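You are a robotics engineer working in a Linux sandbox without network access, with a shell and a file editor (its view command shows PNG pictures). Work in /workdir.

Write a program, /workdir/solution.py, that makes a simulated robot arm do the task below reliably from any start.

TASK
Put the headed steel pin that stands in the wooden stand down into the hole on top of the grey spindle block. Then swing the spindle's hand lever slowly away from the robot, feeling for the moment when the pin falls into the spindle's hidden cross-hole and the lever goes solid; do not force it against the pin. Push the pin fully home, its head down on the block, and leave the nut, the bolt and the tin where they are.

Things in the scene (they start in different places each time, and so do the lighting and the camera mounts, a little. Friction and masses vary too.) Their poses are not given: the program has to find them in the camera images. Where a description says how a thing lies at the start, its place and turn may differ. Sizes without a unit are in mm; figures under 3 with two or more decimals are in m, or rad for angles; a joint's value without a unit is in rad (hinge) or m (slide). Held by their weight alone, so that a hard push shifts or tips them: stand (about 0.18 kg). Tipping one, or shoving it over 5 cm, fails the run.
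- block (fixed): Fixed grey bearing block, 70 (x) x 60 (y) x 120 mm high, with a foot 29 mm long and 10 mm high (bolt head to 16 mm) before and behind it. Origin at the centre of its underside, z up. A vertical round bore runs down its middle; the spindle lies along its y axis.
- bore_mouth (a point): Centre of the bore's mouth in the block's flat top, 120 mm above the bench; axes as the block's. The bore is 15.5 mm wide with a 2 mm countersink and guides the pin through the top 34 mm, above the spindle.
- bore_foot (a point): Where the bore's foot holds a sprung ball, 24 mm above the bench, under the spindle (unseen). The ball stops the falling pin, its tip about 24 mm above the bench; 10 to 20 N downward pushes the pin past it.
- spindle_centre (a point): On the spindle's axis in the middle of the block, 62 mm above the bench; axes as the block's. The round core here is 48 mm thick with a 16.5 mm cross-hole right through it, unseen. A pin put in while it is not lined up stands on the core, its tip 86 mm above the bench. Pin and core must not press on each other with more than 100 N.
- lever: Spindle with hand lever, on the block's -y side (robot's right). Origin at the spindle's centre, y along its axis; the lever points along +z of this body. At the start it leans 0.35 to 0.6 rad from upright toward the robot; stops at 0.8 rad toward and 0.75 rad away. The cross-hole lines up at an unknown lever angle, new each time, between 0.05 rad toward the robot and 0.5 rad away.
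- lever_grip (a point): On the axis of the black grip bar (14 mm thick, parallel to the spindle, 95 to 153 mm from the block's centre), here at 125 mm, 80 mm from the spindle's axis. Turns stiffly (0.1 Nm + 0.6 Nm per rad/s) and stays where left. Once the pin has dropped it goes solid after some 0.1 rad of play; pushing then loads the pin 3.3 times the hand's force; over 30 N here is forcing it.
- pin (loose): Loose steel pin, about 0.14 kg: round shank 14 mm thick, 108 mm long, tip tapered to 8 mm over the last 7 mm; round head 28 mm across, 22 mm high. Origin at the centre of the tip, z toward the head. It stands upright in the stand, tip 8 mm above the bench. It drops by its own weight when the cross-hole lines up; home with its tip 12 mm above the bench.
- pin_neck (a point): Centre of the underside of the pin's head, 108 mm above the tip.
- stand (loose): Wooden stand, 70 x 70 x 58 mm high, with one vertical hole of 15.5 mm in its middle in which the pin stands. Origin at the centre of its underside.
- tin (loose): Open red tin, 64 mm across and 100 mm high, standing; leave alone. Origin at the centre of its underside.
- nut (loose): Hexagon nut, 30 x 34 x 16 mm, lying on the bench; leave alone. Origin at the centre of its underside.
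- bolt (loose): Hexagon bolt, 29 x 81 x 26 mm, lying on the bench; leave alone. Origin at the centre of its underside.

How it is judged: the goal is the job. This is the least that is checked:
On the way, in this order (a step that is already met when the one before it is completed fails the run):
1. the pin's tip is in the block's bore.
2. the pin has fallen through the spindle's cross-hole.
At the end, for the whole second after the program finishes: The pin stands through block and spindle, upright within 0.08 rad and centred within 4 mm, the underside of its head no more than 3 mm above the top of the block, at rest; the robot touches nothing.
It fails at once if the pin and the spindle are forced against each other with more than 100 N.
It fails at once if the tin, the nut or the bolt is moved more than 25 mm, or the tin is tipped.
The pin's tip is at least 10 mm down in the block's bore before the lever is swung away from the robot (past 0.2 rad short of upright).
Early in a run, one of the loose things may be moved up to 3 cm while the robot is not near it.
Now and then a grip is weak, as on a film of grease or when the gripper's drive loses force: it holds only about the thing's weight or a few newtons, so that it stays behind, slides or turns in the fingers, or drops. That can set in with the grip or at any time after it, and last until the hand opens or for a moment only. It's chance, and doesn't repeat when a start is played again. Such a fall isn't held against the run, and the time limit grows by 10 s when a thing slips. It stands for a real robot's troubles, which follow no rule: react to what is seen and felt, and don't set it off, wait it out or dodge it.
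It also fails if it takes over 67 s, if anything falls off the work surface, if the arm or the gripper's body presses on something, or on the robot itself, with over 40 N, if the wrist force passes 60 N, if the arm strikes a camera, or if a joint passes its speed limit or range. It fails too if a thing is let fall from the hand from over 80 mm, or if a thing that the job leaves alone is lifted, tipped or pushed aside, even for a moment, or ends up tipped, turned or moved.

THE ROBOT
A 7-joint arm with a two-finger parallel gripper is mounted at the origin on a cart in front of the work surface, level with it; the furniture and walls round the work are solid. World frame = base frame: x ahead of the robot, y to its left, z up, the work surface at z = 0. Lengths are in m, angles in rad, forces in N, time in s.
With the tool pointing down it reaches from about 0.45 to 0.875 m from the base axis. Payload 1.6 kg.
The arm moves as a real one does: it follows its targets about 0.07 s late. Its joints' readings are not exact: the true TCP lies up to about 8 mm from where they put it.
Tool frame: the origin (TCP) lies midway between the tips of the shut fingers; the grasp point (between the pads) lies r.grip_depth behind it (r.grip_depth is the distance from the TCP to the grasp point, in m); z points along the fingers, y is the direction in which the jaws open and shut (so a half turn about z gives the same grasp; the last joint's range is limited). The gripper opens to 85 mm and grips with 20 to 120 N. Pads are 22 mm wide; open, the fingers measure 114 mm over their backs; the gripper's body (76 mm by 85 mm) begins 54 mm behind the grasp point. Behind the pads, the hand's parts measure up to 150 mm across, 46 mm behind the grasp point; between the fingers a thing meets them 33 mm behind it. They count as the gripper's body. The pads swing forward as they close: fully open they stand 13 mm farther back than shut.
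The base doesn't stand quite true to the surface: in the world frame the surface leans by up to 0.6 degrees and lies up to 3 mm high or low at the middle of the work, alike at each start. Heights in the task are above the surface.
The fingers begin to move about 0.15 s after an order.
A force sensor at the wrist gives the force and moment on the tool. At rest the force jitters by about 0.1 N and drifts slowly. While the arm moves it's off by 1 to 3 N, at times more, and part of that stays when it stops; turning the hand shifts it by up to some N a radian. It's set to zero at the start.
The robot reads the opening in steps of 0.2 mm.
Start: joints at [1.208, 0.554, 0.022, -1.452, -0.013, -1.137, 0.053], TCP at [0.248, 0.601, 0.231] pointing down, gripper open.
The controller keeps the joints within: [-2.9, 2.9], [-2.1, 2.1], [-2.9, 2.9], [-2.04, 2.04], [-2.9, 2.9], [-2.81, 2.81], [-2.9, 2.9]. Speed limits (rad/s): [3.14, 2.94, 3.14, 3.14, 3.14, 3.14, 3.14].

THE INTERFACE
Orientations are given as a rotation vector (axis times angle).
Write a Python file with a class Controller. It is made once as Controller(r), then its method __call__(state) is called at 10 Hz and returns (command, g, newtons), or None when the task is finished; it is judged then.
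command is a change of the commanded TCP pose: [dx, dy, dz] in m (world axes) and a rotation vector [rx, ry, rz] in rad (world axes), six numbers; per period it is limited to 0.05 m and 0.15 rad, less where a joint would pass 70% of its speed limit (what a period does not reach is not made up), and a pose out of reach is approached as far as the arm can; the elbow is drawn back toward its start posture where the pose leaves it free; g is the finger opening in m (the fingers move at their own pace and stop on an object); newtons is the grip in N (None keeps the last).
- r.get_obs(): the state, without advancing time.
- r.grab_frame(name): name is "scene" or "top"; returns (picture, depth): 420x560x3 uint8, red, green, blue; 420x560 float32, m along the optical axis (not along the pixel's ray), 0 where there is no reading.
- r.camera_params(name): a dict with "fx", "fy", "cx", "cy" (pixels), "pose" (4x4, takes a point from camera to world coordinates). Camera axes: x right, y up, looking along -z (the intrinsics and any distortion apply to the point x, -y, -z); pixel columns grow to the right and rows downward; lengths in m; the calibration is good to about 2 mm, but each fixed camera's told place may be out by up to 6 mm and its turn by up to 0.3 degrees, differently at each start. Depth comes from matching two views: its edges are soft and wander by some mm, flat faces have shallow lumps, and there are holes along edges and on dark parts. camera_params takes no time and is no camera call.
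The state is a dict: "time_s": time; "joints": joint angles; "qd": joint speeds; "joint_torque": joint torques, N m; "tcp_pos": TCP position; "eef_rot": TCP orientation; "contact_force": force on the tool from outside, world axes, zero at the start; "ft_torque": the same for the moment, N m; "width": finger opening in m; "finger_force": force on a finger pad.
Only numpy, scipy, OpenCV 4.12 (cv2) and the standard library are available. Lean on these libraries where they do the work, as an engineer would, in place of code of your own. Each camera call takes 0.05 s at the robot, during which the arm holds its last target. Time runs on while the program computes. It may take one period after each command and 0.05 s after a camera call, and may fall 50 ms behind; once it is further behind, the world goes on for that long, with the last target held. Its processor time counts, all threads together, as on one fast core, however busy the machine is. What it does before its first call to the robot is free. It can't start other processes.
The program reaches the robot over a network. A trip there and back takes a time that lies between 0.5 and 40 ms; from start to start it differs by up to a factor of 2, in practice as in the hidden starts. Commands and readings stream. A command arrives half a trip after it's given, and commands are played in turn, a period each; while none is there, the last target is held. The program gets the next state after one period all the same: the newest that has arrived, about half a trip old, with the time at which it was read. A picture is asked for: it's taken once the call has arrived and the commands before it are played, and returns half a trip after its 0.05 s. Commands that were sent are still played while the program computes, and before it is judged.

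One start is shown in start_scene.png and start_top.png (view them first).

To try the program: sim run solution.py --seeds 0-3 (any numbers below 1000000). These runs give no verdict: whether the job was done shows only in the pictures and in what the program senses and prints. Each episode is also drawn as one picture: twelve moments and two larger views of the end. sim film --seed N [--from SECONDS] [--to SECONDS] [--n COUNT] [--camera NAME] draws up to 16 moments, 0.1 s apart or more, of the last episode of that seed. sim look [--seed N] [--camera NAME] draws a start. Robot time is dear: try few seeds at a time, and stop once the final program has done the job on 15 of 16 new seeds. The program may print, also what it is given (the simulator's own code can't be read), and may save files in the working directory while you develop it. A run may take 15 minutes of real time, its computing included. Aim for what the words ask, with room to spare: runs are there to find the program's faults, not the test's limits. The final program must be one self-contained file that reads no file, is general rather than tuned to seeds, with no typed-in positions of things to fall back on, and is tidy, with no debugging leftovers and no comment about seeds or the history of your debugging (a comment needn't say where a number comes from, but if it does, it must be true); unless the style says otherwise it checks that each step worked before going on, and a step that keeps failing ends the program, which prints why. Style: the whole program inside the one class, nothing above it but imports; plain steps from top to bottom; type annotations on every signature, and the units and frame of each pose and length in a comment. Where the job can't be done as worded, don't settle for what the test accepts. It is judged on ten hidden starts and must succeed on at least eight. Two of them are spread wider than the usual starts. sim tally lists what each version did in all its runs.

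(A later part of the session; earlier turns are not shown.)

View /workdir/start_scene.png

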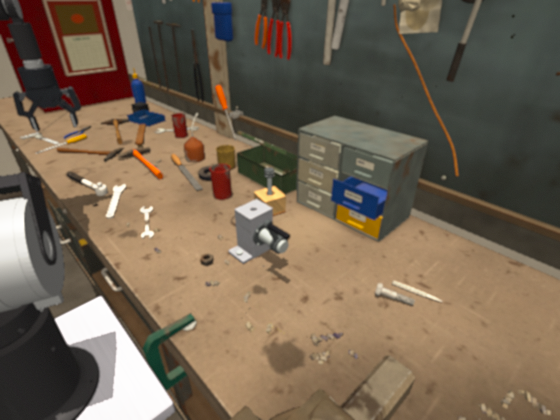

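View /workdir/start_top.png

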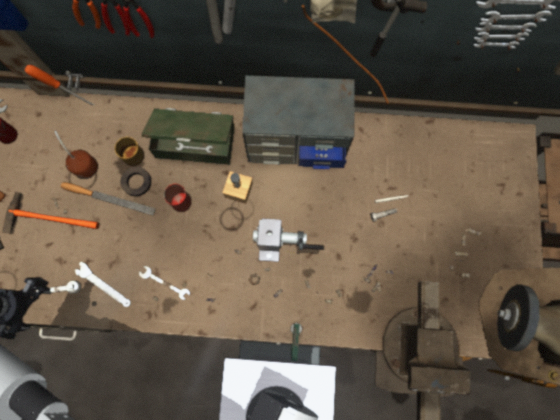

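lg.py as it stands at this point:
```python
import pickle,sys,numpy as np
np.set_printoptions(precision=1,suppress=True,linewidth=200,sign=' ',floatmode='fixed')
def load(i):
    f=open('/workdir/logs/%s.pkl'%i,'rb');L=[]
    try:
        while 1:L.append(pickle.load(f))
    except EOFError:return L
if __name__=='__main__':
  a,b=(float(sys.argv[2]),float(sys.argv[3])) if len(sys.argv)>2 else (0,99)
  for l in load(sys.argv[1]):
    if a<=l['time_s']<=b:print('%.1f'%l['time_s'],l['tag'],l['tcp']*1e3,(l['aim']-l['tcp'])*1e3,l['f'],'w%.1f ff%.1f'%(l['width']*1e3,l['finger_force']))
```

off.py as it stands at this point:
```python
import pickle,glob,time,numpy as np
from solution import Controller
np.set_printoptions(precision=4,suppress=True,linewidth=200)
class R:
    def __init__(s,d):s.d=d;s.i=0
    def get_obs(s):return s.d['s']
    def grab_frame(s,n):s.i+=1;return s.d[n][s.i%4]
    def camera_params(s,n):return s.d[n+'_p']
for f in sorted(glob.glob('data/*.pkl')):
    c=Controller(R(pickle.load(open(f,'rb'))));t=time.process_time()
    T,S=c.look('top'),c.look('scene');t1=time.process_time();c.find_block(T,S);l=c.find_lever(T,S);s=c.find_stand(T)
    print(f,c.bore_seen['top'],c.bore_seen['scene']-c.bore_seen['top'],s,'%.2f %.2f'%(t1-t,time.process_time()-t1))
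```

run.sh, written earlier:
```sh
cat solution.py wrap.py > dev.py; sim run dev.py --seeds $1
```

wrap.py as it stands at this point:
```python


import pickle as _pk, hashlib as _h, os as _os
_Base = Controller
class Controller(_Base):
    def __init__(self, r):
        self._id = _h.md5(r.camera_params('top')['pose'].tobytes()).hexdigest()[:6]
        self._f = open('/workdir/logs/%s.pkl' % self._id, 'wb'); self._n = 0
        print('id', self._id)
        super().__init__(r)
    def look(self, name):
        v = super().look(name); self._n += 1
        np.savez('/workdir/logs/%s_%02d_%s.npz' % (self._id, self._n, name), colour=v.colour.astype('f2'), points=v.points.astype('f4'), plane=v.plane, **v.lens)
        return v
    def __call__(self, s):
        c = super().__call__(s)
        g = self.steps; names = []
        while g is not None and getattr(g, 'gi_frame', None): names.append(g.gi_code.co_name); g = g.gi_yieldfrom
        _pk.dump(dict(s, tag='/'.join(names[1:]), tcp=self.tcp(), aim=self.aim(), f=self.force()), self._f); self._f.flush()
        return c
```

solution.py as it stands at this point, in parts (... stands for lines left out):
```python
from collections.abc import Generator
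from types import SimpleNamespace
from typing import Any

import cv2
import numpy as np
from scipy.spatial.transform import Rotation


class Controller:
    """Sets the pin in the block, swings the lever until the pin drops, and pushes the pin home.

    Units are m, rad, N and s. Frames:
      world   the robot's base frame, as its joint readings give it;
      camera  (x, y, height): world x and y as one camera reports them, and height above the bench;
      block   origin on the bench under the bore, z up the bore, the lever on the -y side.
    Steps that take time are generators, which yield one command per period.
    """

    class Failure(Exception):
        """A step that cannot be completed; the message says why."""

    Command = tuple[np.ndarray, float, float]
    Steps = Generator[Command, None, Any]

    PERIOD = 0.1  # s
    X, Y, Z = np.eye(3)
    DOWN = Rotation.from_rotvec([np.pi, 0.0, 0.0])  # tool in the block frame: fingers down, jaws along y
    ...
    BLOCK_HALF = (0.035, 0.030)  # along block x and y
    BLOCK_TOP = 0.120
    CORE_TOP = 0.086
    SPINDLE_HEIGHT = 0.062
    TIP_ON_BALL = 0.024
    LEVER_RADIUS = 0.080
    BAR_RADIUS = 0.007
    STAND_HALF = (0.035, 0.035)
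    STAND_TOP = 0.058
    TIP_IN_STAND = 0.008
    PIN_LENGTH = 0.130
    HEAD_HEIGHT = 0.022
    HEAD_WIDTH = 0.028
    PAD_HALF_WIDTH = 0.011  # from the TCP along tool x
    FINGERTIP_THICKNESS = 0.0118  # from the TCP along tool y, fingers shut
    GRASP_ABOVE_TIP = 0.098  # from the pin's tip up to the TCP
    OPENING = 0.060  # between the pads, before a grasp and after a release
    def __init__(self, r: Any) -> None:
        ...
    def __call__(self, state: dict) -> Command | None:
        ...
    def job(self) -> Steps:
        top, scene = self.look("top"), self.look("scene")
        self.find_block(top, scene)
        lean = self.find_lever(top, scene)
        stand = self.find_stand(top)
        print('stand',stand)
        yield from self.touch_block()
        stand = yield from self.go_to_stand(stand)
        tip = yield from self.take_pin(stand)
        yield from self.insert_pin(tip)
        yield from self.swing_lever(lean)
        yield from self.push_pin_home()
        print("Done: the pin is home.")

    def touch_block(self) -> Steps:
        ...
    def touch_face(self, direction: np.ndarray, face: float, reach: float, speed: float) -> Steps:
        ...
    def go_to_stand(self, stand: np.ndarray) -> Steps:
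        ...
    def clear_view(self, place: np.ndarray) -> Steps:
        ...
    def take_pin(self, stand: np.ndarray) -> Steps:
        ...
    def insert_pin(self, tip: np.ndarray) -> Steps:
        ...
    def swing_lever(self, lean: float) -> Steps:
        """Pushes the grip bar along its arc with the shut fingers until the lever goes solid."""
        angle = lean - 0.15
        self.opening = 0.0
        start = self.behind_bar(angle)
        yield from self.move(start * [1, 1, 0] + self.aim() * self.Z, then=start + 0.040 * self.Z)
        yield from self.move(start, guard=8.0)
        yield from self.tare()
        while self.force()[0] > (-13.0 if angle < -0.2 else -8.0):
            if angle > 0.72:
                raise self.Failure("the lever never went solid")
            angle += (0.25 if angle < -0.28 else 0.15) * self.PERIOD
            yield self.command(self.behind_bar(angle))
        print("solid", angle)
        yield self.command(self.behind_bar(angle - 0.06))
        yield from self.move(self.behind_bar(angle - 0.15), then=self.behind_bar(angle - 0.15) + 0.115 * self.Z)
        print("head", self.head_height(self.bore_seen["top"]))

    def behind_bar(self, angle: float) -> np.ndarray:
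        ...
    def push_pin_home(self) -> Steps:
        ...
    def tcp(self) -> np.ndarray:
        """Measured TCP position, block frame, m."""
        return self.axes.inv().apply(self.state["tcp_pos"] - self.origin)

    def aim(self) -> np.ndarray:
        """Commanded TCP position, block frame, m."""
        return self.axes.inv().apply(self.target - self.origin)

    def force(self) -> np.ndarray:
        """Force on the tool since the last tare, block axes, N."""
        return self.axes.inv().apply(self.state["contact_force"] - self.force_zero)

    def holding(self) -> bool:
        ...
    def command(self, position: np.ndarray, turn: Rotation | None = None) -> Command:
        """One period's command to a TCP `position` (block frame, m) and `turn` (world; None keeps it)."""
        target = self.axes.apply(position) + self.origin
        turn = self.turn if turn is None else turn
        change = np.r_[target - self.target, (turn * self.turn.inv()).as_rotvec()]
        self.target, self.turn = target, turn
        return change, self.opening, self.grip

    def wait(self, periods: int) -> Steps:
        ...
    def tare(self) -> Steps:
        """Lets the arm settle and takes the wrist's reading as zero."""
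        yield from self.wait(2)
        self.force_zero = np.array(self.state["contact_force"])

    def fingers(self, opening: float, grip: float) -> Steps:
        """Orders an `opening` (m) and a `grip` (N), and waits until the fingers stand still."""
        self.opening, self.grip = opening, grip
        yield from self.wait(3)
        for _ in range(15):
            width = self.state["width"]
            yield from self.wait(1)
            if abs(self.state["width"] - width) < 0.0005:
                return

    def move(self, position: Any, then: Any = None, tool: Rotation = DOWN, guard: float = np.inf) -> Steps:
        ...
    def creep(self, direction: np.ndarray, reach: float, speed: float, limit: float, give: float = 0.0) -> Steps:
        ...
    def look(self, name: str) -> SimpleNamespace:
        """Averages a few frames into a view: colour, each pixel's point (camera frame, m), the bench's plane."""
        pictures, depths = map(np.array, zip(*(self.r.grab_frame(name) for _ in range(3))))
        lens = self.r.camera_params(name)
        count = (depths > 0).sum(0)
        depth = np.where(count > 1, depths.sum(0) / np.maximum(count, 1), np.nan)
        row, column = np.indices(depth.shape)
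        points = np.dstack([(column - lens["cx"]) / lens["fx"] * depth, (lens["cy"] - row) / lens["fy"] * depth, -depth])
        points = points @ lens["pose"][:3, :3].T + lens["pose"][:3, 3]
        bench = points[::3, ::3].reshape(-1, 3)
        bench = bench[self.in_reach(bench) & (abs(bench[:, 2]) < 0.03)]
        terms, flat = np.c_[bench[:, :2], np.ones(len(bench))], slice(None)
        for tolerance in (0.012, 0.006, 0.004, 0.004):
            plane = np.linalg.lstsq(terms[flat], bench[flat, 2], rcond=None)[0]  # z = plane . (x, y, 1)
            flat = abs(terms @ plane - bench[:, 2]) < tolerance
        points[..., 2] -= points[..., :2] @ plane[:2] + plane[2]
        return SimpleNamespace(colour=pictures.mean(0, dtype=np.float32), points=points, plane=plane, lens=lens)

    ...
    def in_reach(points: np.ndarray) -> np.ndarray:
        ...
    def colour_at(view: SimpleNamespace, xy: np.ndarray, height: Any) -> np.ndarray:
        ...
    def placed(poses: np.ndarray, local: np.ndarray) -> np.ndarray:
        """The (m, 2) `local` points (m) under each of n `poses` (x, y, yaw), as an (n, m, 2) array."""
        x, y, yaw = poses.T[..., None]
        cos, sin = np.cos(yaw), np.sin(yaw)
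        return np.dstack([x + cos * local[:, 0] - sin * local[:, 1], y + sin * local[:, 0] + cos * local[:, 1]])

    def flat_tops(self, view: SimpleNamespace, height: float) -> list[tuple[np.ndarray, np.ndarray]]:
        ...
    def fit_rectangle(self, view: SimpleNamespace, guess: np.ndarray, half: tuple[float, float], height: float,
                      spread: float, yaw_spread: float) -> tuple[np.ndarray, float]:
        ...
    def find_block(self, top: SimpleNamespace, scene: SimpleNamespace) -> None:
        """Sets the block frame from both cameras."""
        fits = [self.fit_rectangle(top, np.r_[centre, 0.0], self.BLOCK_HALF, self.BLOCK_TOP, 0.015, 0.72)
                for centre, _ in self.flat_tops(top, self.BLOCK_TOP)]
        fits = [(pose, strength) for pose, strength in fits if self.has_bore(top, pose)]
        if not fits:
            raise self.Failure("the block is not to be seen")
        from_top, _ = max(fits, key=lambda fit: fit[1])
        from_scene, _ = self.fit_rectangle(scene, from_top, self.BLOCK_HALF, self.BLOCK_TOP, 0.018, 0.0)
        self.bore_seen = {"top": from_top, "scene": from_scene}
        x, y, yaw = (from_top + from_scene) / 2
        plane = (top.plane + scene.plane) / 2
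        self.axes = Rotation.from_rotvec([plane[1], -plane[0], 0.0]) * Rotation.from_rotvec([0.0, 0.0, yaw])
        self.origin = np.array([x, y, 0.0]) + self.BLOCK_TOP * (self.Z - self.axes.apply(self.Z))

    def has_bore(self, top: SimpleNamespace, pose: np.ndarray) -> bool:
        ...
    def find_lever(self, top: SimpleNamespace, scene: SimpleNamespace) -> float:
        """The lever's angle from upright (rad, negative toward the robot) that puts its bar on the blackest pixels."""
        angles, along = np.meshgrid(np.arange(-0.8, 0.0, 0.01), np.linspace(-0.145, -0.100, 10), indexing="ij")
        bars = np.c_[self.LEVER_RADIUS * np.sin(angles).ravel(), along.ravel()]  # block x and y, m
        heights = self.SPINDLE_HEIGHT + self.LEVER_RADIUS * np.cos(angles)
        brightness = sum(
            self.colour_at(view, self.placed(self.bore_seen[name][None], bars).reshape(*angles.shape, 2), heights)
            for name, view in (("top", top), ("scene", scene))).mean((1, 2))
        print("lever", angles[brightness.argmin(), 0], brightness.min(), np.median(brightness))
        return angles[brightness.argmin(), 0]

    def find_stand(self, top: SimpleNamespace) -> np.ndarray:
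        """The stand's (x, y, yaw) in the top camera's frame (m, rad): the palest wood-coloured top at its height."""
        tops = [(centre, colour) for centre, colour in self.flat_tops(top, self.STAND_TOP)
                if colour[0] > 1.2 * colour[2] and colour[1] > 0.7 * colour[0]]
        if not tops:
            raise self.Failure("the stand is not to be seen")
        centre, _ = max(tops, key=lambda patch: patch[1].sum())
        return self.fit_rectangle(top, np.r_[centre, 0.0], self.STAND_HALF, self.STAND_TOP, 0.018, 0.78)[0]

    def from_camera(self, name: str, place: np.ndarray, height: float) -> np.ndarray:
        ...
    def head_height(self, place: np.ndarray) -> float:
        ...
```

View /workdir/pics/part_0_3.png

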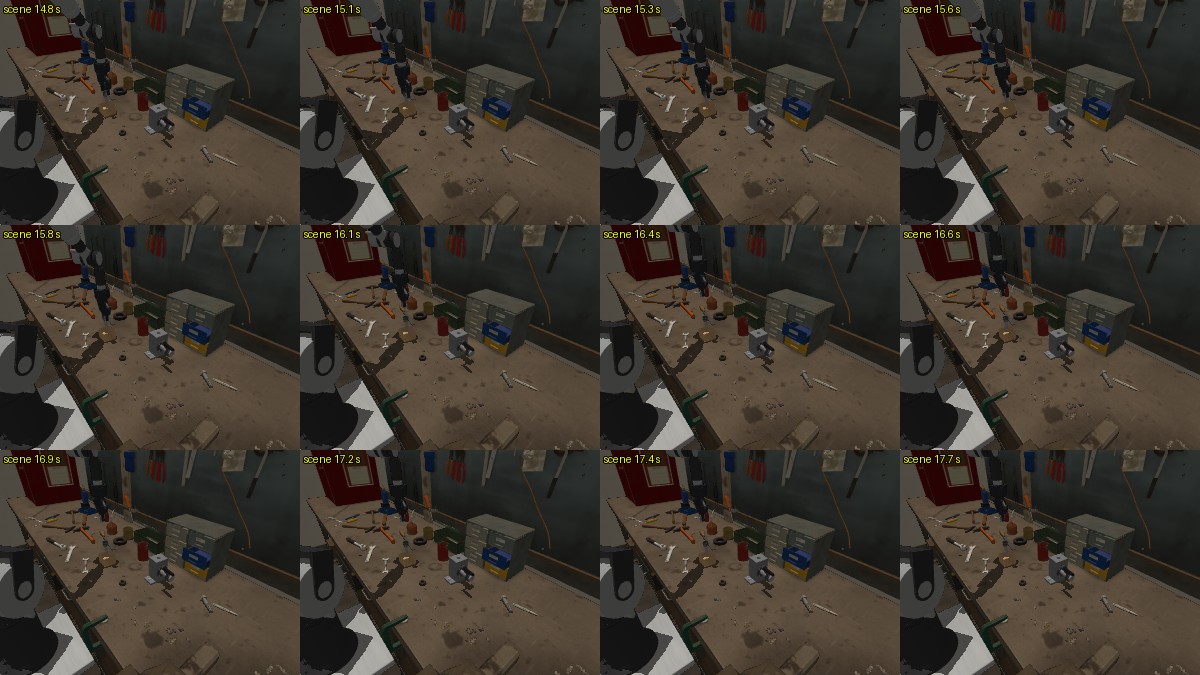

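```bash
cd /workdir; cat > an.py <<'E'
import sys;from lg import *
from scipy.spatial.transform import Rotation as R
for i in sys.argv[1:]:
    L=load(i);g=[k for k,l in enumerate(L) if 'take' in l['tag'] and 'fingers' in l['tag']][-1]
    c=[l for l in L if l['tag'].startswith('insert_pin') and 'creep' in l['tag']]
    first=[l for l in c if np.linalg.norm(l['f'])>1.5]
    print(i,'grasp',L[g]['tcp']*1e3,L[g+1]['f']-L[g-2]['f'],'start',c[4]['tcp'][:2]*1e3,'end',c[-1]['tcp'][:2]*1e3,c[-1]['f'][:2],'first',(first[0]['tcp'][2]*1e3).round(1),first[0]['f'],'rot',(R.from_rotvec(c[-1]['eef_rot']).apply([0,0,1])[:2]*1e3))
E
python3 an.py f00cc5 754391 382603 845c52 b01b7a fe70e2 b8221f 04e8a8
```

```text
f00cc5 grasp [-103.1  155.8  106.6] [-0.1 -1.2  2.6] start [ 0.1  0.2] end [ 1.7  2.8] [ 0.5 -0.3] first 218.5 [-0.2 -0.2  6.0] rot [  0.4  11.6]
754391 grasp [-71.4 305.6 106.7] [-0.4 -0.4  3.0] start [ 0.4  2.2] end [ 1.8  1.7] [ 0.7  0.3] first 212.1 [ 1.3  0.7 -0.2] rot [  3.3  12.9]
382603 grasp [-76.5 326.9 106.7] [-0.1  0.4  2.9] start [ 0.7  0.8] end [ 3.3  1.3] [ 1.1 -0.1] first 215.7 [ 1.5  0.1  1.1] rot [  3.5  12.7]
845c52 grasp [-90.4 248.1 106.7] [-0.4 -1.4  3.8] start [ 0.6 -0.0] end [ 2.0  2.5] [ 0.2 -0.4] first 218.4 [-0.5 -0.5  5.0] rot [-0.2 10.3]
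Traceback (most recent call last):
  File "/workdir/an.py", line 7, in <module>
    print(i,'grasp',L[g]['tcp']*1e3,L[g+1]['f']-L[g-2]['f'],'start',c[4]['tcp'][:2]*1e3,'end',c[-1]['tcp'][:2]*1e3,c[-1]['f'][:2],'first',(first[0]['tcp'][2]*1e3).round(1),first[0]['f'],'rot',(R.from_rotvec(c[-1]['eef_rot']).apply([0,0,1])[:2]*1e3))
                                                                                                                                           ~~~~~^^^
IndexError: list index out of range
```

```bash
cd /workdir; cat > solution.py <<'E'
from collections.abc import Callable, Generator
from types import SimpleNamespace
from typing import Any

import cv2
import numpy as np
from scipy.spatial.transform import Rotation


class Controller:
    """Sets the pin in the block, swings the lever until the pin drops, and pushes the pin home.

    Units are m, rad, N and s. Frames:
      world   the robot's base frame, as its joint readings give it;
      camera  world x and y as one camera reports them, and height above the bench;
      block   origin on the bench under the bore, z up the bore, the lever on the -y side.
    The cameras place the block roughly, and touching it then fixes the block frame for the arm.
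    Steps that take time are generators, which yield one command per period.
    """

    class Failure(Exception):
        """The job cannot go on; the message says why."""

    class Setback(Failure):
        """A try at setting the pin went wrong, and another may be made."""

    Command = tuple[np.ndarray, float, float]
    Steps = Generator[Command, None, Any]

    PERIOD = 0.1  # s
    X, Y, Z = np.eye(3)
    DOWN = Rotation.from_rotvec([np.pi, 0.0, 0.0])  # tool in the block frame: fingers down, jaws along y

    # The things' sizes in m; heights are above the bench.
    BLOCK_HALF = (0.035, 0.030)  # along block x and y
    BLOCK_TOP = 0.120
    CORE_TOP = 0.086
    SPINDLE_HEIGHT = 0.062
    TIP_ON_BALL = 0.024
    LEVER_RADIUS = 0.080
    BAR_RADIUS = 0.007
    STAND_HALF = (0.035, 0.035)
    STAND_TOP = 0.058
    TIP_IN_STAND = 0.008
    PIN_LENGTH = 0.130
    SHANK_LENGTH = 0.108
    SHANK_RADIUS = 0.007
    HEAD_RADIUS = 0.014
    LYING_SLOPE = 0.069  # rad; a pin on the bench rests on its head and its tip

    # The hand.
    FINGERTIPS_HALF = (0.011, 0.0118)  # m, shut, along tool x and y
    OPENING = 0.066  # m between the pads, before a grasp and after a release
    FIRM_GRIP, LIGHT_GRIP = 80.0, 20.0  # N
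    CLEAR_HEIGHT = 0.260  # m above the bench; the TCP is well over a pin that stands on the core

    def __init__(self, r: Any) -> None:
        self.r = r
        self.state = r.get_obs()
        self.target = np.array(self.state["tcp_pos"])  # commanded TCP position, world, m
        self.turn = Rotation.from_rotvec(self.state["eef_rot"])  # commanded TCP orientation, world
        self.opening = 0.0  # commanded finger opening, m
        self.grip = self.LIGHT_GRIP  # N
        self.carrying = False
        self.force_zero = np.zeros(3)  # wrist reading with nothing touched, world axes, N
        self.origin = np.zeros(3)  # the block frame's origin, world, m
        self.axes = Rotation.identity()  # the block frame's orientation, world
        self.block_seen = {}  # per camera: the block's (x, y, yaw), camera frame, m and rad
        self.stand = np.zeros(3)  # the stand's (x, y, yaw), top camera frame, m and rad
        self.bare_bench = None  # the top camera's last view with the pin still in the stand
        self.steps = self.job()

    def __call__(self, state: dict) -> Command | None:
        self.state = state
        try:
            return next(self.steps, None)
        except self.Failure as failure:
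            print(f"Stopped: {failure}.")
            return None

    # ---------------------------------------------------------------- the job

    def job(self) -> Steps:
        top, scene = self.look("top"), self.look("scene")
        self.find_block(top, scene)
        lever_angle = self.find_lever(top, scene)
        self.stand, self.bare_bench = self.find_stand(top), top
        yield from self.locate_block_by_touch()
        yield from self.set_pin()
        head_top = yield from self.swing_lever(lever_angle)
        yield from self.push_pin_home(head_top)
        print("Done: the pin is home.")

    def locate_block_by_touch(self) -> Steps:
        """Corrects the block frame by feeling the block with the shut fingers."""
        yield from self.move([0.0, 0.0, self.BLOCK_TOP + 0.060], self.DOWN)
        fingertips = yield from self.feel_block(np.zeros(3), self.FINGERTIPS_HALF)
        print("DBG fingertips", (fingertips * 1e3).round(1))
        self.origin = self.origin - self.axes.apply(fingertips)
        yield from self.rise_to(0.170)

    def feel_block(self, feeler: np.ndarray, half_width: tuple[float, float]) -> Steps:
        """Touches the block's top and two sides with the fingertips or the pin's tip.

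        `feeler` is that tip's believed offset from the TCP, and `half_width` its size along x and y
        (block axes, m). Returns the offset that agrees with the touches.
        """
        over, beside, gap = self.BLOCK_TOP + 0.012, self.BLOCK_TOP - 0.010, 0.018  # m
        side = -1.0 if np.hypot(*self.origin[:2]) > 0.53 else 1.0  # the x face that is easier to reach
        yield from self.move([0.016 * side, 0.014, self.BLOCK_TOP + 0.015] - feeler)
        feeler = yield from self.feel_face(feeler, self.Z, self.BLOCK_TOP, 0.011)
        for outward, face in zip((side * self.X, self.Y), np.add(self.BLOCK_HALF, half_width)):
            yield from self.rise_to(over - feeler[2])
            yield from self.move(outward * (face + gap) + over * self.Z - feeler)
            if (yield from self.creep(-self.Z, over - beside, 0.035, 8.0)):
                raise self.Failure("something is in the way beside the block")
            feeler = yield from self.feel_face(feeler, outward, face, 0.018)
        return feeler

    def feel_face(self, feeler: np.ndarray, outward: np.ndarray, face: float, speed: float) -> Steps:
        """Corrects `feeler` (block axes, m) so that at contact it is `face` m out along `outward`."""
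        yield from self.tare()
        if not (yield from self.creep(-outward, 0.036, speed, 3.0)):
            raise self.Failure("the block was not felt where the cameras saw it")
        feeler = feeler + outward * (face - (self.tcp() + feeler) @ outward)
        yield self.command(self.aim() + 0.005 * outward)
        return feeler

    def set_pin(self) -> Steps:
        """Fetches the pin from wherever it is and stands it in the bore, trying again after a setback."""
        for _ in range(4):
            try:
                tip = yield from self.fetch_pin()
                yield from self.insert_pin(tip)
            except self.Setback as setback:
                print(f"Setback at {self.state['time_s']:.1f} s: {setback}.")
            self.carrying, self.opening, self.grip = False, self.OPENING, self.LIGHT_GRIP
            yield from self.rise_to(self.CLEAR_HEIGHT)
            yield from self.move(self.aim(), self.DOWN)
            head_top = self.find_head(self.block_seen["top"])[2]
            if head_top > self.CORE_TOP + self.PIN_LENGTH + 0.015:
                raise self.Failure("the pin is stuck in the bore's mouth")
            if head_top > self.CORE_TOP + self.PIN_LENGTH - 0.025:
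                return
        raise self.Failure("the pin could not be set in the bore")

    def fetch_pin(self) -> Steps:
        """Looks for the pin and brings it upright near the block; returns its tip's offset from the TCP (block axes, m)."""
        yield from self.move(self.left_of(self.from_top(self.stand, 0.0), 0.40, 0.220))
        top = self.look("top")
        self.stand = self.find_stand(top)
        print("DBG stand", self.stand)
        head = self.find_head(self.stand)
        if head[2] > self.TIP_IN_STAND + self.SHANK_LENGTH:
            self.bare_bench = top
            return (yield from self.take_from_stand(head))
        tip = yield from self.take_from_bench(top)
        return (yield from self.locate_tip_by_touch(tip))

    def take_from_stand(self, head: np.ndarray) -> Steps:
        """Draws the pin, last seen at `head` (scene camera frame, m); returns its tip's offset (block axes, m)."""
        tip = self.from_top(self.stand, self.TIP_IN_STAND)
        self.opening = self.OPENING
        yield from self.move(tip + (self.PIN_LENGTH + 0.035) * self.Z)
        if np.linalg.norm((self.find_head(self.stand) - head)[:2]) > 0.008:
            raise self.Setback("the stand has moved")
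        yield from self.move(tip + (self.SHANK_LENGTH - 0.010) * self.Z, guard=8.0)
        yield from self.close_on_pin()
        offset = (tip - self.tcp()) * [1, 0, 1]  # the jaws centre the pin along y
        yield from self.try_grip(0.025)
        yield from self.rise_to(self.BLOCK_TOP + 0.028 - offset[2])
        return offset

    def take_from_bench(self, top: SimpleNamespace) -> Steps:
        """Picks up a fallen pin and turns it upright, the hand level; returns its tip's offset (block axes, m)."""
        tip, heading = self.find_fallen_pin(top)
        along = np.array([np.cos(heading), np.sin(heading), 0.0])  # from tip to head, block axes
        grasp = self.free_grasp(top, tip, along)
        # The head is first swung to the robot's right, so that tipping the hand over to the left raises it.
        x, y, _ = self.origin
        bearing = np.arctan2(y, x) - self.axes.as_rotvec()[2]  # of the block from the robot, block axes, rad
        swing = (bearing - np.pi / 2 - heading + np.pi) % (2 * np.pi) - np.pi
        swung = Rotation.from_rotvec((bearing + np.copysign(np.pi / 2, swing)) * self.Z) * self.DOWN
        picking = Rotation.from_rotvec(-swing * self.Z) * swung
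        tipping = Rotation.from_rotvec((self.LYING_SLOPE - np.pi / 2) * np.array([np.cos(bearing), np.sin(bearing), 0]))
        self.opening = 0.050
        yield from self.move(grasp * [1, 1, 0] + 0.170 * self.Z, picking)
        yield from self.move(grasp + 0.040 * self.Z)
        yield from self.move(grasp, guard=8.0)
        yield from self.close_on_pin()
        offset = picking.inv().apply(tip - self.tcp()) * [1, 0, 1]  # tool axes, m
        yield from self.try_grip(0.015)
        yield from self.rise_to(0.170)
        yield from self.move(self.left_of(np.zeros(3), 0.20, 0.290), swung)
        yield from self.move([0.0, 0.0, 0.290], tipping * swung)
        return (tipping * swung).apply(offset)

    def close_on_pin(self) -> Steps:
        yield from self.fingers(0.0, self.FIRM_GRIP)
        self.carrying = True

    def try_grip(self, lift: float) -> Steps:
        """Lifts the pin by `lift` m, and sets it down again if the fingers are not pressing on it."""
        start = self.aim()
        yield from self.move(start + lift * self.Z)
        if self.state["finger_force"] < self.LIGHT_GRIP:
            yield from self.move(start + 0.004 * self.Z)
            yield from self.release()
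            raise self.Setback("the grip is weak")

    def release(self) -> Steps:
        self.carrying = False
        yield from self.fingers(self.OPENING, self.LIGHT_GRIP)

    def locate_tip_by_touch(self, tip: np.ndarray) -> Steps:
        """Corrects the pin's `tip` offset from the TCP (block axes, m) by feeling the block with it."""
        tip = yield from self.feel_block(tip, (self.SHANK_RADIUS, self.SHANK_RADIUS))
        print("DBG felt tip", (tip * 1e3).round(1))
        yield from self.rise_to(self.BLOCK_TOP + 0.012 - tip[2])
        return tip

    def insert_pin(self, tip: np.ndarray) -> Steps:
        """Stands the pin on the core and lets go. `tip` is its offset from the TCP (block axes, m)."""
        if not (yield from self.enter_bore(tip)):
            print("The tip missed the bore; feeling for the block with it.")
            tip = tip + (self.BLOCK_TOP - (self.tcp() + tip)[2]) * self.Z
            yield from self.rise_to(self.BLOCK_TOP + 0.012 - tip[2])
            tip = yield from self.locate_tip_by_touch(tip)
            if not (yield from self.enter_bore(tip)):
                raise self.Failure("the pin does not go into the bore")
        # A pin that has slid in the fingers meets the core early, one that slides back meets it late.
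        for height, speed in ((self.CORE_TOP + 0.005, 0.020), (self.CORE_TOP - 0.003, 0.008)):
            yield from self.creep(-self.Z, (self.aim() + tip)[2] - height, speed, 7.0, give=0.0002)
        print("DBG tip", ((self.tcp() + tip) * 1e3).round(1))
        yield from self.release()

    def enter_bore(self, tip: np.ndarray) -> Steps:
        """Lowers the `tip` (offset from the TCP, block axes, m) into the mouth; returns whether it went in."""
        yield from self.move(self.aim() * self.Z - tip * [1, 1, 0])
        yield from self.tare()
        for height, speed in ((self.BLOCK_TOP + 0.003, 0.025), (self.BLOCK_TOP - 0.012, 0.012)):
            yield from self.creep(-self.Z, (self.aim() + tip)[2] - height, speed, 10.0, give=0.0002)
        return (self.tcp() + tip)[2] < self.BLOCK_TOP - 0.004

    def swing_lever(self, angle: float) -> Steps:
        """Pushes the lever on from `angle` (rad from upright) until it goes solid on the fallen pin.

        Returns the height of the pin's head above the bench, m.
        """
        self.opening = 0.0
        for solid in (7.5, 11.0, 15.0):  # N
            angle -= 0.15
            start = self.behind_bar(angle)
            yield from self.move(start * [1, 1, 0] + self.aim() * self.Z)
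            yield from self.move(start + 0.040 * self.Z)
            yield from self.move(start, guard=8.0)
            yield from self.tare()
            # The lever drags more while it is well short of any angle at which the hole can line up.
            while -self.force()[0] < solid + (5.0 if angle < -0.15 else 0.0):
                if angle > 0.72:
                    raise self.Failure("the lever never went solid")
                angle += (0.22 if angle < -0.28 else 0.14) * self.PERIOD
                yield self.command(self.behind_bar(angle))
            print("DBG solid", angle)
            yield self.command(self.behind_bar(angle - 0.06))
            yield from self.move(self.behind_bar(angle - 0.15))
            yield from self.rise_to(self.CLEAR_HEIGHT)
            head_top = self.find_head(self.block_seen["top"])[2]
            if self.BLOCK_TOP + 0.010 < head_top < self.CORE_TOP + self.PIN_LENGTH - 0.025:
                return head_top
        raise self.Failure("the lever is solid, but the pin is not seen to have fallen")

    def behind_bar(self, angle: float) -> np.ndarray:
        """TCP (block frame, m) that touches the grip bar at `angle` rad from upright, positive away from the robot."""
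        x = self.LEVER_RADIUS * np.sin(angle) - self.BAR_RADIUS - self.FINGERTIPS_HALF[0]
        z = self.SPINDLE_HEIGHT + self.LEVER_RADIUS * np.cos(angle) - 0.014
        return np.array([x, -0.130, z + self.BAR_RADIUS * angle])  # the bar turns, and so rolls on the fingers

    def push_pin_home(self, head_top: float) -> Steps:
        """Presses the head, seen `head_top` m above the bench, until it is felt to sit on the block."""
        home = self.BLOCK_TOP + self.PIN_LENGTH - self.SHANK_LENGTH  # top of the head, m above the bench
        start = max(head_top + 0.010, self.TIP_ON_BALL + self.PIN_LENGTH + 0.005)
        yield from self.move([0.0, 0.0, start + 0.030])
        yield from self.move([0.0, 0.0, start], guard=8.0)
        yield from self.tare()
        for seated in (24.0, 34.0):  # N, more than the sprung ball takes
            yield from self.creep(-self.Z, self.aim()[2] - home, 0.008, seated)
            solid = yield from self.creep(-self.Z, 0.010, 0.005, seated)
            print("DBG home", round((self.tcp()[2] - home) * 1e3, 1), self.force().round(1))
            if solid and abs(self.tcp()[2] - home) < 0.002:
                yield from self.rise_to(home + 0.060)
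                return
        proud = self.tcp()[2] - home
        yield from self.rise_to(self.CLEAR_HEIGHT)
        raise self.Failure(f"the push ended {proud * 1000:.0f} mm above the height of a seated head")

    # ---------------------------------------------------------------- moving and feeling

    def tcp(self) -> np.ndarray:
        """Measured TCP position, block frame, m."""
        return self.axes.inv().apply(self.state["tcp_pos"] - self.origin)

    def aim(self) -> np.ndarray:
        """Commanded TCP position, block frame, m."""
        return self.axes.inv().apply(self.target - self.origin)

    def force(self) -> np.ndarray:
        """Force on the tool since the last tare, block axes, N."""
        return self.axes.inv().apply(self.state["contact_force"] - self.force_zero)

    def left_of(self, place: np.ndarray, angle: float, height: float) -> np.ndarray:
        """A point in mid reach, `angle` rad round the base from `place` and `height` m up; both block frame, m."""
        x, y, _ = self.axes.apply(place) + self.origin
        bearing = np.arctan2(y, x) + angle
        return self.axes.inv().apply([0.55 * np.cos(bearing), 0.55 * np.sin(bearing), height] - self.origin)

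    def command(self, position: np.ndarray, turn: Rotation | None = None) -> Command:
        """One period's command to a TCP `position` (block frame, m) and `turn` (world; None keeps it)."""
        if self.carrying and self.state["width"] < self.SHANK_RADIUS:
            raise self.Setback("the pin is not in the fingers")
        target = self.axes.apply(position) + self.origin
        turn = self.turn if turn is None else turn
        change = np.r_[target - self.target, (turn * self.turn.inv()).as_rotvec()]
        self.target, self.turn = target, turn
        return change, self.opening, self.grip

    def wait(self, periods: int) -> Steps:
        for _ in range(periods):
            yield self.command(self.aim())

    def tare(self) -> Steps:
        """Lets the arm settle and takes the wrist's reading as zero."""
        yield from self.wait(2)
        self.force_zero = np.array(self.state["contact_force"])

    def fingers(self, opening: float, grip: float) -> Steps:
        """Orders an `opening` (m) and a `grip` (N), and waits until the fingers stand still."""
        self.opening, self.grip = opening, grip
        yield from self.wait(3)
        for _ in range(15):
            width = self.state["width"]
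            yield from self.wait(1)
            if abs(self.state["width"] - width) < 0.0005:
                return

    def move(self, position: Any, tool: Rotation | None = None, guard: float = np.inf) -> Steps:
        """Moves smoothly to `position` (block frame, m), turning to `tool` (block frame; None keeps it).

        With a `guard` (N) the move is slower, and it backs off if the force changes by that much.
        """
        speed, acceleration, turn_rate = (0.45, 1.5, 1.2) if np.isinf(guard) else (0.08, 0.6, 1.2)  # m/s, m/s^2, rad/s
        start, start_turn, start_force = self.aim(), self.turn, self.force()
        way = np.asarray(position) - start
        spin = np.zeros(3) if tool is None else (self.axes * tool * start_turn.inv()).as_rotvec()
        length = np.linalg.norm(way)
        duration = max(1.5 * length / speed, np.sqrt(6 * length / acceleration), 1.5 * np.linalg.norm(spin) / turn_rate)
        for time in np.linspace(0, 1, int(duration / self.PERIOD) + 2)[1:]:
            share = time * time * (3 - 2 * time)
            yield self.command(start + share * way, Rotation.from_rotvec(share * spin) * start_turn)
            if np.linalg.norm(self.force() - start_force) > guard:
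                yield self.command(self.tcp() - 0.005 * way / length)
                raise self.Setback("the hand met something on its way down")

    def rise_to(self, height: float) -> Steps:
        """Moves straight up until the TCP is at least `height` m above the bench."""
        yield from self.move(self.aim() + max(height - self.aim()[2], 0.0) * self.Z)

    def creep(self, direction: np.ndarray, reach: float, speed: float, limit: float, give: float = 0.0) -> Steps:
        """Moves up to `reach` m along `direction` (block axes) at `speed` m/s; returns whether it met `limit` N.

        It yields to sideways force beyond the sensor's error, by `give` m per N and period.
        """
        periods = max(1, round(reach / (speed * self.PERIOD)))
        for _ in range(periods):
            force = self.force()
            if -force @ direction > limit:
                break
            sideways = force - (force @ direction) * direction
            sideways -= np.clip(sideways, -0.8, 0.8)
            yield self.command(self.aim() + direction * reach / periods + give * sideways)
        return -self.force() @ direction > limit

    # ---------------------------------------------------------------- finding the things

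    def find_block(self, top: SimpleNamespace, scene: SimpleNamespace) -> None:
        """Sets the block frame from both cameras."""
        fits = [self.fit_top(top, np.r_[middle, 0.0], self.BLOCK_HALF, self.BLOCK_TOP, 0.72)
                for middle, _ in self.flat_tops(top, self.BLOCK_TOP)]
        fits = [(pose, strength) for pose, strength in fits if self.has_bore(top, pose)]
        if not fits:
            raise self.Failure("the block is not to be seen")
        from_top, _ = max(fits, key=lambda fit: fit[1])
        from_scene, _ = self.fit_top(scene, from_top, self.BLOCK_HALF, self.BLOCK_TOP, 0.0)
        self.block_seen = {"top": from_top, "scene": from_scene}
        x, y, yaw = (from_top + from_scene) / 2
        slope_x, slope_y, _ = (top.plane + scene.plane) / 2
        self.axes = Rotation.from_rotvec([slope_y, -slope_x, 0.0]) * Rotation.from_rotvec(yaw * self.Z)
        self.origin = np.array([x, y, self.BLOCK_TOP]) - self.axes.apply(self.BLOCK_TOP * self.Z)

    def has_bore(self, top: SimpleNamespace, pose: np.ndarray) -> bool:
        """Whether `pose` (x, y, yaw; camera frame, m and rad) is a dark spot in an even face at the block's height."""
        turns = np.arange(16) * np.pi / 8
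        circle = np.c_[np.cos(turns), np.sin(turns)]
        spot, face = (self.sample(top, top.colour, self.placed(pose[None], radius * circle), self.BLOCK_TOP).mean(-1)
                      for radius in (0.005, 0.020))
        return spot.mean() < 0.88 * face.mean() - face.std()

    def find_lever(self, top: SimpleNamespace, scene: SimpleNamespace) -> float:
        """The lever's angle from upright (rad, negative toward the robot) that puts its bar on the blackest pixels."""
        angles, along = np.meshgrid(np.arange(-0.8, 0.0, 0.01), np.linspace(-0.145, -0.100, 10), indexing="ij")
        bars = np.c_[self.LEVER_RADIUS * np.sin(angles).ravel(), along.ravel()]  # block x and y, m
        heights = self.SPINDLE_HEIGHT + self.LEVER_RADIUS * np.cos(angles)
        brightness = np.zeros(len(angles))
        for name, view in (("top", top), ("scene", scene)):
            places = self.placed(self.block_seen[name][None], bars).reshape(*angles.shape, 2)
            brightness += self.sample(view, view.colour, places, heights).mean((1, 2))
        if brightness.min() > 0.7 * np.median(brightness):
            raise self.Failure("the lever's grip is not to be seen")
        return angles[brightness.argmin(), 0]

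    def find_stand(self, top: SimpleNamespace) -> np.ndarray:
        """The stand's (x, y, yaw) in the top camera's frame (m, rad): the palest wood-coloured top at its height."""
        tops = [(middle, colour) for middle, colour in self.flat_tops(top, self.STAND_TOP)
                if colour[0] > 1.2 * colour[2] and colour[1] > 0.7 * colour[0]]
        if not tops:
            raise self.Failure("the stand is not to be seen")
        middle, _ = max(tops, key=lambda patch: patch[1].sum())
        return self.fit_top(top, np.r_[middle, 0.0], self.STAND_HALF, self.STAND_TOP, 0.78)[0]

    def find_head(self, place: np.ndarray) -> np.ndarray:
        """The top of a pin that stands at `place` (x, y; top camera frame, m), below the hand.

        Returns it in the scene camera's frame (m), or zeros if there is none.
        """
        points = self.look("scene").points.reshape(-1, 3)
        axis = (place + self.block_seen["scene"] - self.block_seen["top"])[:2]
        points = points[np.linalg.norm(points[:, :2] - axis, axis=1) < 0.025]
        points = points[(points[:, 2] > self.SHANK_LENGTH) & (points[:, 2] < self.aim()[2] - 0.020)]
        if len(points) < 12:
            print("DBG no head", len(points))
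            return np.zeros(3)
        print("DBG head", len(points), np.r_[np.median(points[:, :2], axis=0) - axis, np.percentile(points[:, 2], 97)].round(4))
        return np.r_[np.median(points[:, :2], axis=0), np.percentile(points[:, 2], 97)]

    def find_fallen_pin(self, top: SimpleNamespace) -> tuple[np.ndarray, float]:
        """Lays the pin's outline where the brown bench has turned grey.

        Returns its tip (block frame, m) and the direction from tip to head (block axes, rad).
        """
        before, now = ((view.colour[..., 0] - view.colour[..., 2]) / (view.colour.sum(-1) + 30)
                       for view in (self.bare_bench, top))
        greyed = np.clip(before - now, 0.0, 0.15) / 0.15
        low = self.in_reach(top.points) & (top.points[..., 2] < 0.04)
        row, column = np.unravel_index((cv2.GaussianBlur(greyed * low, (0, 0), 5) * low).argmax(), low.shape)
        # The outline is filled with points, in m from the middle of the pin, x toward the head.
        x, y = (grid.ravel() for grid in np.meshgrid(np.arange(-0.0625, 0.065, 0.005), np.arange(-3, 4) * 0.004))
        on_head = x > self.SHANK_LENGTH - self.PIN_LENGTH / 2
        outline = np.c_[x, y][on_head | (abs(y) < self.SHANK_RADIUS)]
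        middle = self.HEAD_RADIUS - 0.003  # m above the bench

        def cover(poses: np.ndarray) -> np.ndarray:
            return self.sample(top, greyed, self.placed(poses, outline), middle).mean(1)

        # The greyest spot is near the head, so the middle is sought on a circle round it.
        yaws = np.arange(0.0, 2 * np.pi, 0.1)
        guesses = np.c_[top.points[row, column, :2] - 0.045 * np.c_[np.cos(yaws), np.sin(yaws)], yaws]
        pose, covered = self.best_pose(cover, guesses[cover(guesses).argmax()], 0.021, 0.24)
        print("DBG fallen", pose, covered)
        if covered < 0.55:
            raise self.Failure("the pin is neither in the stand nor to be seen on the bench")
        tip = self.placed(pose[None], np.array([[-self.PIN_LENGTH / 2, 0.0]]))[0, 0]
        return self.from_top(tip, self.SHANK_RADIUS), pose[2] - self.axes.as_rotvec()[2]

    def free_grasp(self, top: SimpleNamespace, tip: np.ndarray, along: np.ndarray) -> np.ndarray:
        """A TCP position on a fallen pin with room for the hand; all in the block frame, m."""
        seen = top.points[self.in_reach(top.points) & (top.points[..., 2] > 0.040)]
        things = self.from_top(seen, seen[:, 2:])
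        for from_tip in (0.119, 0.092, 0.075):  # m: on the head, or else on the shank
            grasp = (tip + from_tip * along) * [1, 1, 0] + 0.004 * self.Z
            ahead, aside = abs((things - grasp) @ along), abs((things - grasp) @ np.cross(self.Z, along))
            at_fingers = (ahead < 0.018) & (aside < 0.048)
            at_body = (ahead < 0.045) & (aside < 0.070) & (things[:, 2] > 0.068)
            if np.count_nonzero(at_fingers | at_body) < 5:
                return grasp
        raise self.Failure("the fallen pin lies too close to something to be picked up")

    def from_top(self, place: np.ndarray, height: Any) -> np.ndarray:
        """The points `height` m up over `place` (x, y first; top camera frame, m), in the block frame."""
        shift = place[..., :2] - self.block_seen["top"][:2]
        return self.axes.inv().apply(shift @ np.eye(2, 3)) * [1, 1, 0] + height * self.Z

    # ---------------------------------------------------------------- reading the pictures

    def look(self, name: str) -> SimpleNamespace:
        """Averages a few frames into a view: colour, each pixel's point (camera frame, m), the bench's plane."""
        pictures, depths = map(np.array, zip(*(self.r.grab_frame(name) for _ in range(3))))
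        lens = self.r.camera_params(name)
        count = (depths > 0).sum(0)
        depth = np.where(count > 1, depths.sum(0) / np.maximum(count, 1), np.nan)
        row, column = np.indices(depth.shape)
        rays = np.dstack([(column - lens["cx"]) / lens["fx"], (lens["cy"] - row) / lens["fy"], -np.ones(depth.shape)])
        points = (rays * depth[..., None]) @ lens["pose"][:3, :3].T + lens["pose"][:3, 3]
        bench = points[::3, ::3].reshape(-1, 3)
        bench = bench[self.in_reach(bench) & (abs(bench[:, 2]) < 0.03)]
        terms, flat = np.c_[bench[:, :2], np.ones(len(bench))], slice(None)
        for tolerance in (0.012, 0.006, 0.004, 0.004):  # m
            plane = np.linalg.lstsq(terms[flat], bench[flat, 2], rcond=None)[0]  # z = plane . (x, y, 1)
            flat = abs(terms @ plane - bench[:, 2]) < tolerance
        points[..., 2] -= points[..., :2] @ plane[:2] + plane[2]
        return SimpleNamespace(colour=pictures.mean(0, dtype=np.float32), points=points, plane=plane, lens=lens)

    def flat_tops(self, view: SimpleNamespace, height: float) -> list[tuple[np.ndarray, np.ndarray]]:
        """Middle (x, y; camera frame, m) and colour of each palm-sized patch `height` m above the bench."""
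        level = (abs(view.points[..., 2] - height) < 0.013) & self.in_reach(view.points)
        fill = cv2.GaussianBlur(level.astype(np.float32), (0, 0), 6)
        tops = []
        for row, column in np.argwhere((fill > 0.45) & (fill == cv2.dilate(fill, np.ones((25, 25))))):
            window = np.s_[max(row - 9, 0):row + 10, max(column - 9, 0):column + 10]
            patch = level[window]
            tops.append((view.points[window][patch, :2].mean(0), np.median(view.colour[window][patch], axis=0)))
        return tops

    def fit_top(self, view: SimpleNamespace, guess: np.ndarray, half: tuple[float, float], height: float,
                yaw_spread: float) -> tuple[np.ndarray, float]:
        """Lays a level rectangle (`half` sides and `height` in m) on the colour edges near `guess`.

        Returns its (x, y, yaw) in the camera frame (m, rad), and how strong the edges under it are.
        """
        normals = np.repeat([[1, 0], [0, 1], [-1, 0], [0, -1]], 9, axis=0)
        rim = (normals + np.tile(np.linspace(-0.8, 0.8, 9), 4)[:, None] * normals[:, ::-1]) * half

        def edge_strength(poses: np.ndarray) -> np.ndarray:
            inner, outer = (self.sample(view, view.colour, self.placed(poses, rim + side * normals), height)
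                            for side in (-0.002, 0.002))
            return np.sqrt(np.linalg.norm(inner - outer, axis=-1)).mean(1)

        return self.best_pose(edge_strength, guess, 0.018, yaw_spread)

    @staticmethod
    def best_pose(score: Callable[[np.ndarray], np.ndarray], pose: np.ndarray, spread: float,
                  yaw_spread: float) -> tuple[np.ndarray, float]:
        """The best (x, y, yaw) within `spread` m and `yaw_spread` rad of `pose`, and its score; coarse to fine."""
        for span, step, yaw_span, yaw_step in ((spread, 0.003, yaw_spread, 0.12), (0.003, 0.001, 0.09, 0.03),
                                               (0.0009, 0.0003, 0.024, 0.008)):
            shifts = np.arange(-span, span + step / 2, step)
            yaws = np.arange(-yaw_span, yaw_span + yaw_step / 2, yaw_step)
            poses = pose + np.stack(np.meshgrid(shifts, shifts, yaws), -1).reshape(-1, 3)
            scores = score(poses)
            pose = poses[scores.argmax()]
        return pose, scores.max()

    @staticmethod
    def sample(view: SimpleNamespace, image: np.ndarray, places: np.ndarray, height: Any) -> np.ndarray:
        """What `image` shows of an (n, m, 2) array of `places` at `height` (the view's camera frame, m)."""
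        lens = view.lens
        world = np.dstack([places, height + places @ view.plane[:2] + view.plane[2]])
        x, y, z = np.moveaxis((world - lens["pose"][:3, 3]) @ lens["pose"][:3, :3], -1, 0)
        column, row = lens["cx"] - lens["fx"] * x / z, lens["cy"] + lens["fy"] * y / z
        return cv2.remap(image, column.astype(np.float32), row.astype(np.float32), cv2.INTER_CUBIC)

    @staticmethod
    def placed(poses: np.ndarray, local: np.ndarray) -> np.ndarray:
        """The (m, 2) `local` points (m) under each of n `poses` (x, y, yaw), as an (n, m, 2) array."""
        x, y, yaw = poses.T[..., None]
        cos, sin = np.cos(yaw), np.sin(yaw)
        return np.dstack([x + cos * local[:, 0] - sin * local[:, 1], y + sin * local[:, 0] + cos * local[:, 1]])

    @staticmethod
    def in_reach(points: np.ndarray) -> np.ndarray:
        """Which `points` (world or camera frame, m) lie ahead of the robot and within its reach."""
        radius = np.hypot(points[..., 0], points[..., 1])
        return (radius > 0.35) & (radius < 0.875) & (points[..., 0] > 0.25)
E
cat > fault.py <<'E'

# development harness: lays the pin down on the bench on the first try, or spoils the tip offset
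_Logged = Controller
class Controller(_Logged):
    done = False
    def insert_pin(self, tip):
        if not self.done:
            self.done = True
            rng = np.random.default_rng(int(self._id, 16))
            if MODE == 'miss':
                a = rng.uniform(0, 6.28); tip = tip + 0.010 * np.array([np.cos(a), np.sin(a), 0]); print('spoil', a)
            else:
                a = rng.uniform(0, 6.28); u = np.array([np.cos(a), np.sin(a), 0])
                s = self.from_top(self.stand, 0.0); mid = s * 0.5 + [-0.02, 0, 0]
                if MID is not None: mid = np.array(MID)
                print('lay', a, mid)
                tilt = Rotation.from_rotvec(np.cross(self.Z, u) * 0.3)
                p = mid - 0.065 * u - tilt.apply(tip) + 0.005 * self.Z
                yield from self.move(p * [1, 1, 0] + 0.25 * self.Z, tilt * self.DOWN)
                yield from self.move(p); yield from self.wait(2)
                self.carrying = False; self.opening = 0.085
                yield from self.wait(1)
                yield from self.rise_to(0.2)
                raise self.Setback('harness drop')
        yield from super().insert_pin(tip)
E
cat > runf.sh <<'E'
cat solution.py wrap.py fault.py > devf.py; echo "MODE='$2'; MID=${3:-None}" >> devf.py; sim run devf.py --seeds $1
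E
sed -i "s/f=self.force())/f=self.force(), rerr=(self.turn*Rotation.from_rotvec(s['eef_rot']).inv()).magnitude())/" wrap.py
python3 off.py; bash run.sh 3; bash runf.sh 1-2 drop
```

```text
seed 3: ran (40.61 s, 0.33 s of it while the program computed)
  peaks (forces smoothed over 0.04 s; joint_speed as a share of its limit): {'wrist_N': 27.03, 'joint_speed': 0.27}
  printed:
    id f11961
    DBG fingertips [ 2.4 -6.1  1.9]
    DBG stand [ 0.45695657  0.29722477 -0.046     ]
    DBG head 26 [-0.0065 -0.0102  0.1326]
    DBG head 34 [-0.0048 -0.0095  0.1322]
    DBG tip [ 1.9  2.4 85.1]
    DBG head 288 [-0.0031 -0.0018  0.2131]
    DBG solid 0.22400000000000075
    DBG head 190 [-0.0052 -0.0078  0.1529]
    DBG home 0.2 [-8.6  0.9 25.4]
    Done: the pin is home.
seed 3 drawn, picture: /workdir/pics/film_25_3.png
1 run
seed 1: ran (64.88 s, 0.33 s of it while the program computed)
  peaks (forces smoothed over 0.04 s; joint_speed as a share of its limit): {'wrist_N': 28.08, 'joint_speed': 0.35}
  printed:
    id 754391
    DBG fingertips [ 0.9 -2.2  2.4]
    DBG stand [ 0.59738755  0.32199212 -0.232     ]
    DBG head 40 [-0.0034 -0.0012  0.1363]
    DBG head 41 [-0.0038  0.0004  0.1356]
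    lay 2.5819022415078554 [-0.05531446  0.15270701  0.        ]
    Setback at 20.4 s: harness drop.
    DBG head 145 [-0.0004  0.0002  0.1207]
    DBG stand [ 0.59687545  0.32199779 -0.232     ]
    DBG no head 0
    DBG fallen [0.61516275 0.13336974 2.486     ] 0.8550392
    DBG felt tip [ 1.000e-01  1.710e+01 -1.174e+02]
    DBG tip [-1.5  2.5 85.7]
    DBG head 310 [-0.0045 -0.0028  0.2154]
    DBG solid 0.22400000000000075
    DBG head 204 [-0.0058 -0.008   0.152 ]
    DBG home 0.3 [-9.   1.1 26.4]
    Done: the pin is home.
seed 2: ran (64.39 s, 0.55 s of it while the program computed)
  peaks (forces smoothed over 0.04 s; joint_speed as a share of its limit): {'wrist_N': 27.86, 'joint_speed': 0.53}
  printed:
    id 382603
    DBG fingertips [ 1.7 -2.3  2.7]
    DBG stand [0.56446705 0.28774357 0.404     ]
    DBG head 53 [-0.0046 -0.0042  0.1356]
    DBG head 46 [-0.0021 -0.0028  0.1352]
    lay 4.699585548829771 [-0.05857335  0.16326879  0.        ]
    Setback at 20.4 s: harness drop.
    DBG head 153 [-0.     -0.001   0.1224]
    DBG stand [0.56453491 0.28712876 0.42      ]
    DBG no head 0
    DBG fallen [0.55893867 0.15289372 4.492     ] 0.81230396
    DBG felt tip [  -2.8   16.8 -113.2]
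    DBG tip [-1.2  2.7 85.7]
    DBG head 324 [-0.0004 -0.0036  0.2138]
    DBG solid 0.2520000000000008
    DBG head 239 [-0.0057 -0.0075  0.1523]
    DBG home 0.3 [-9.1  1.8 26.2]
    Done: the pin is home.
seed 1 drawn, picture: /workdir/pics/film_27_1.png
seed 2 drawn, picture: /workdir/pics/film_27_2.png
2 run
Traceback (most recent call last):
  File "/workdir/off.py", line 12, in <module>
    print(f,c.bore_seen['top'],c.bore_seen['scene']-c.bore_seen['top'],s,'%.2f %.2f'%(t1-t,time.process_time()-t1))
            ^^^^^^^^^^^
AttributeError: 'Controller' object has no attribute 'bore_seen'. Did you mean: 'block_seen'?
```

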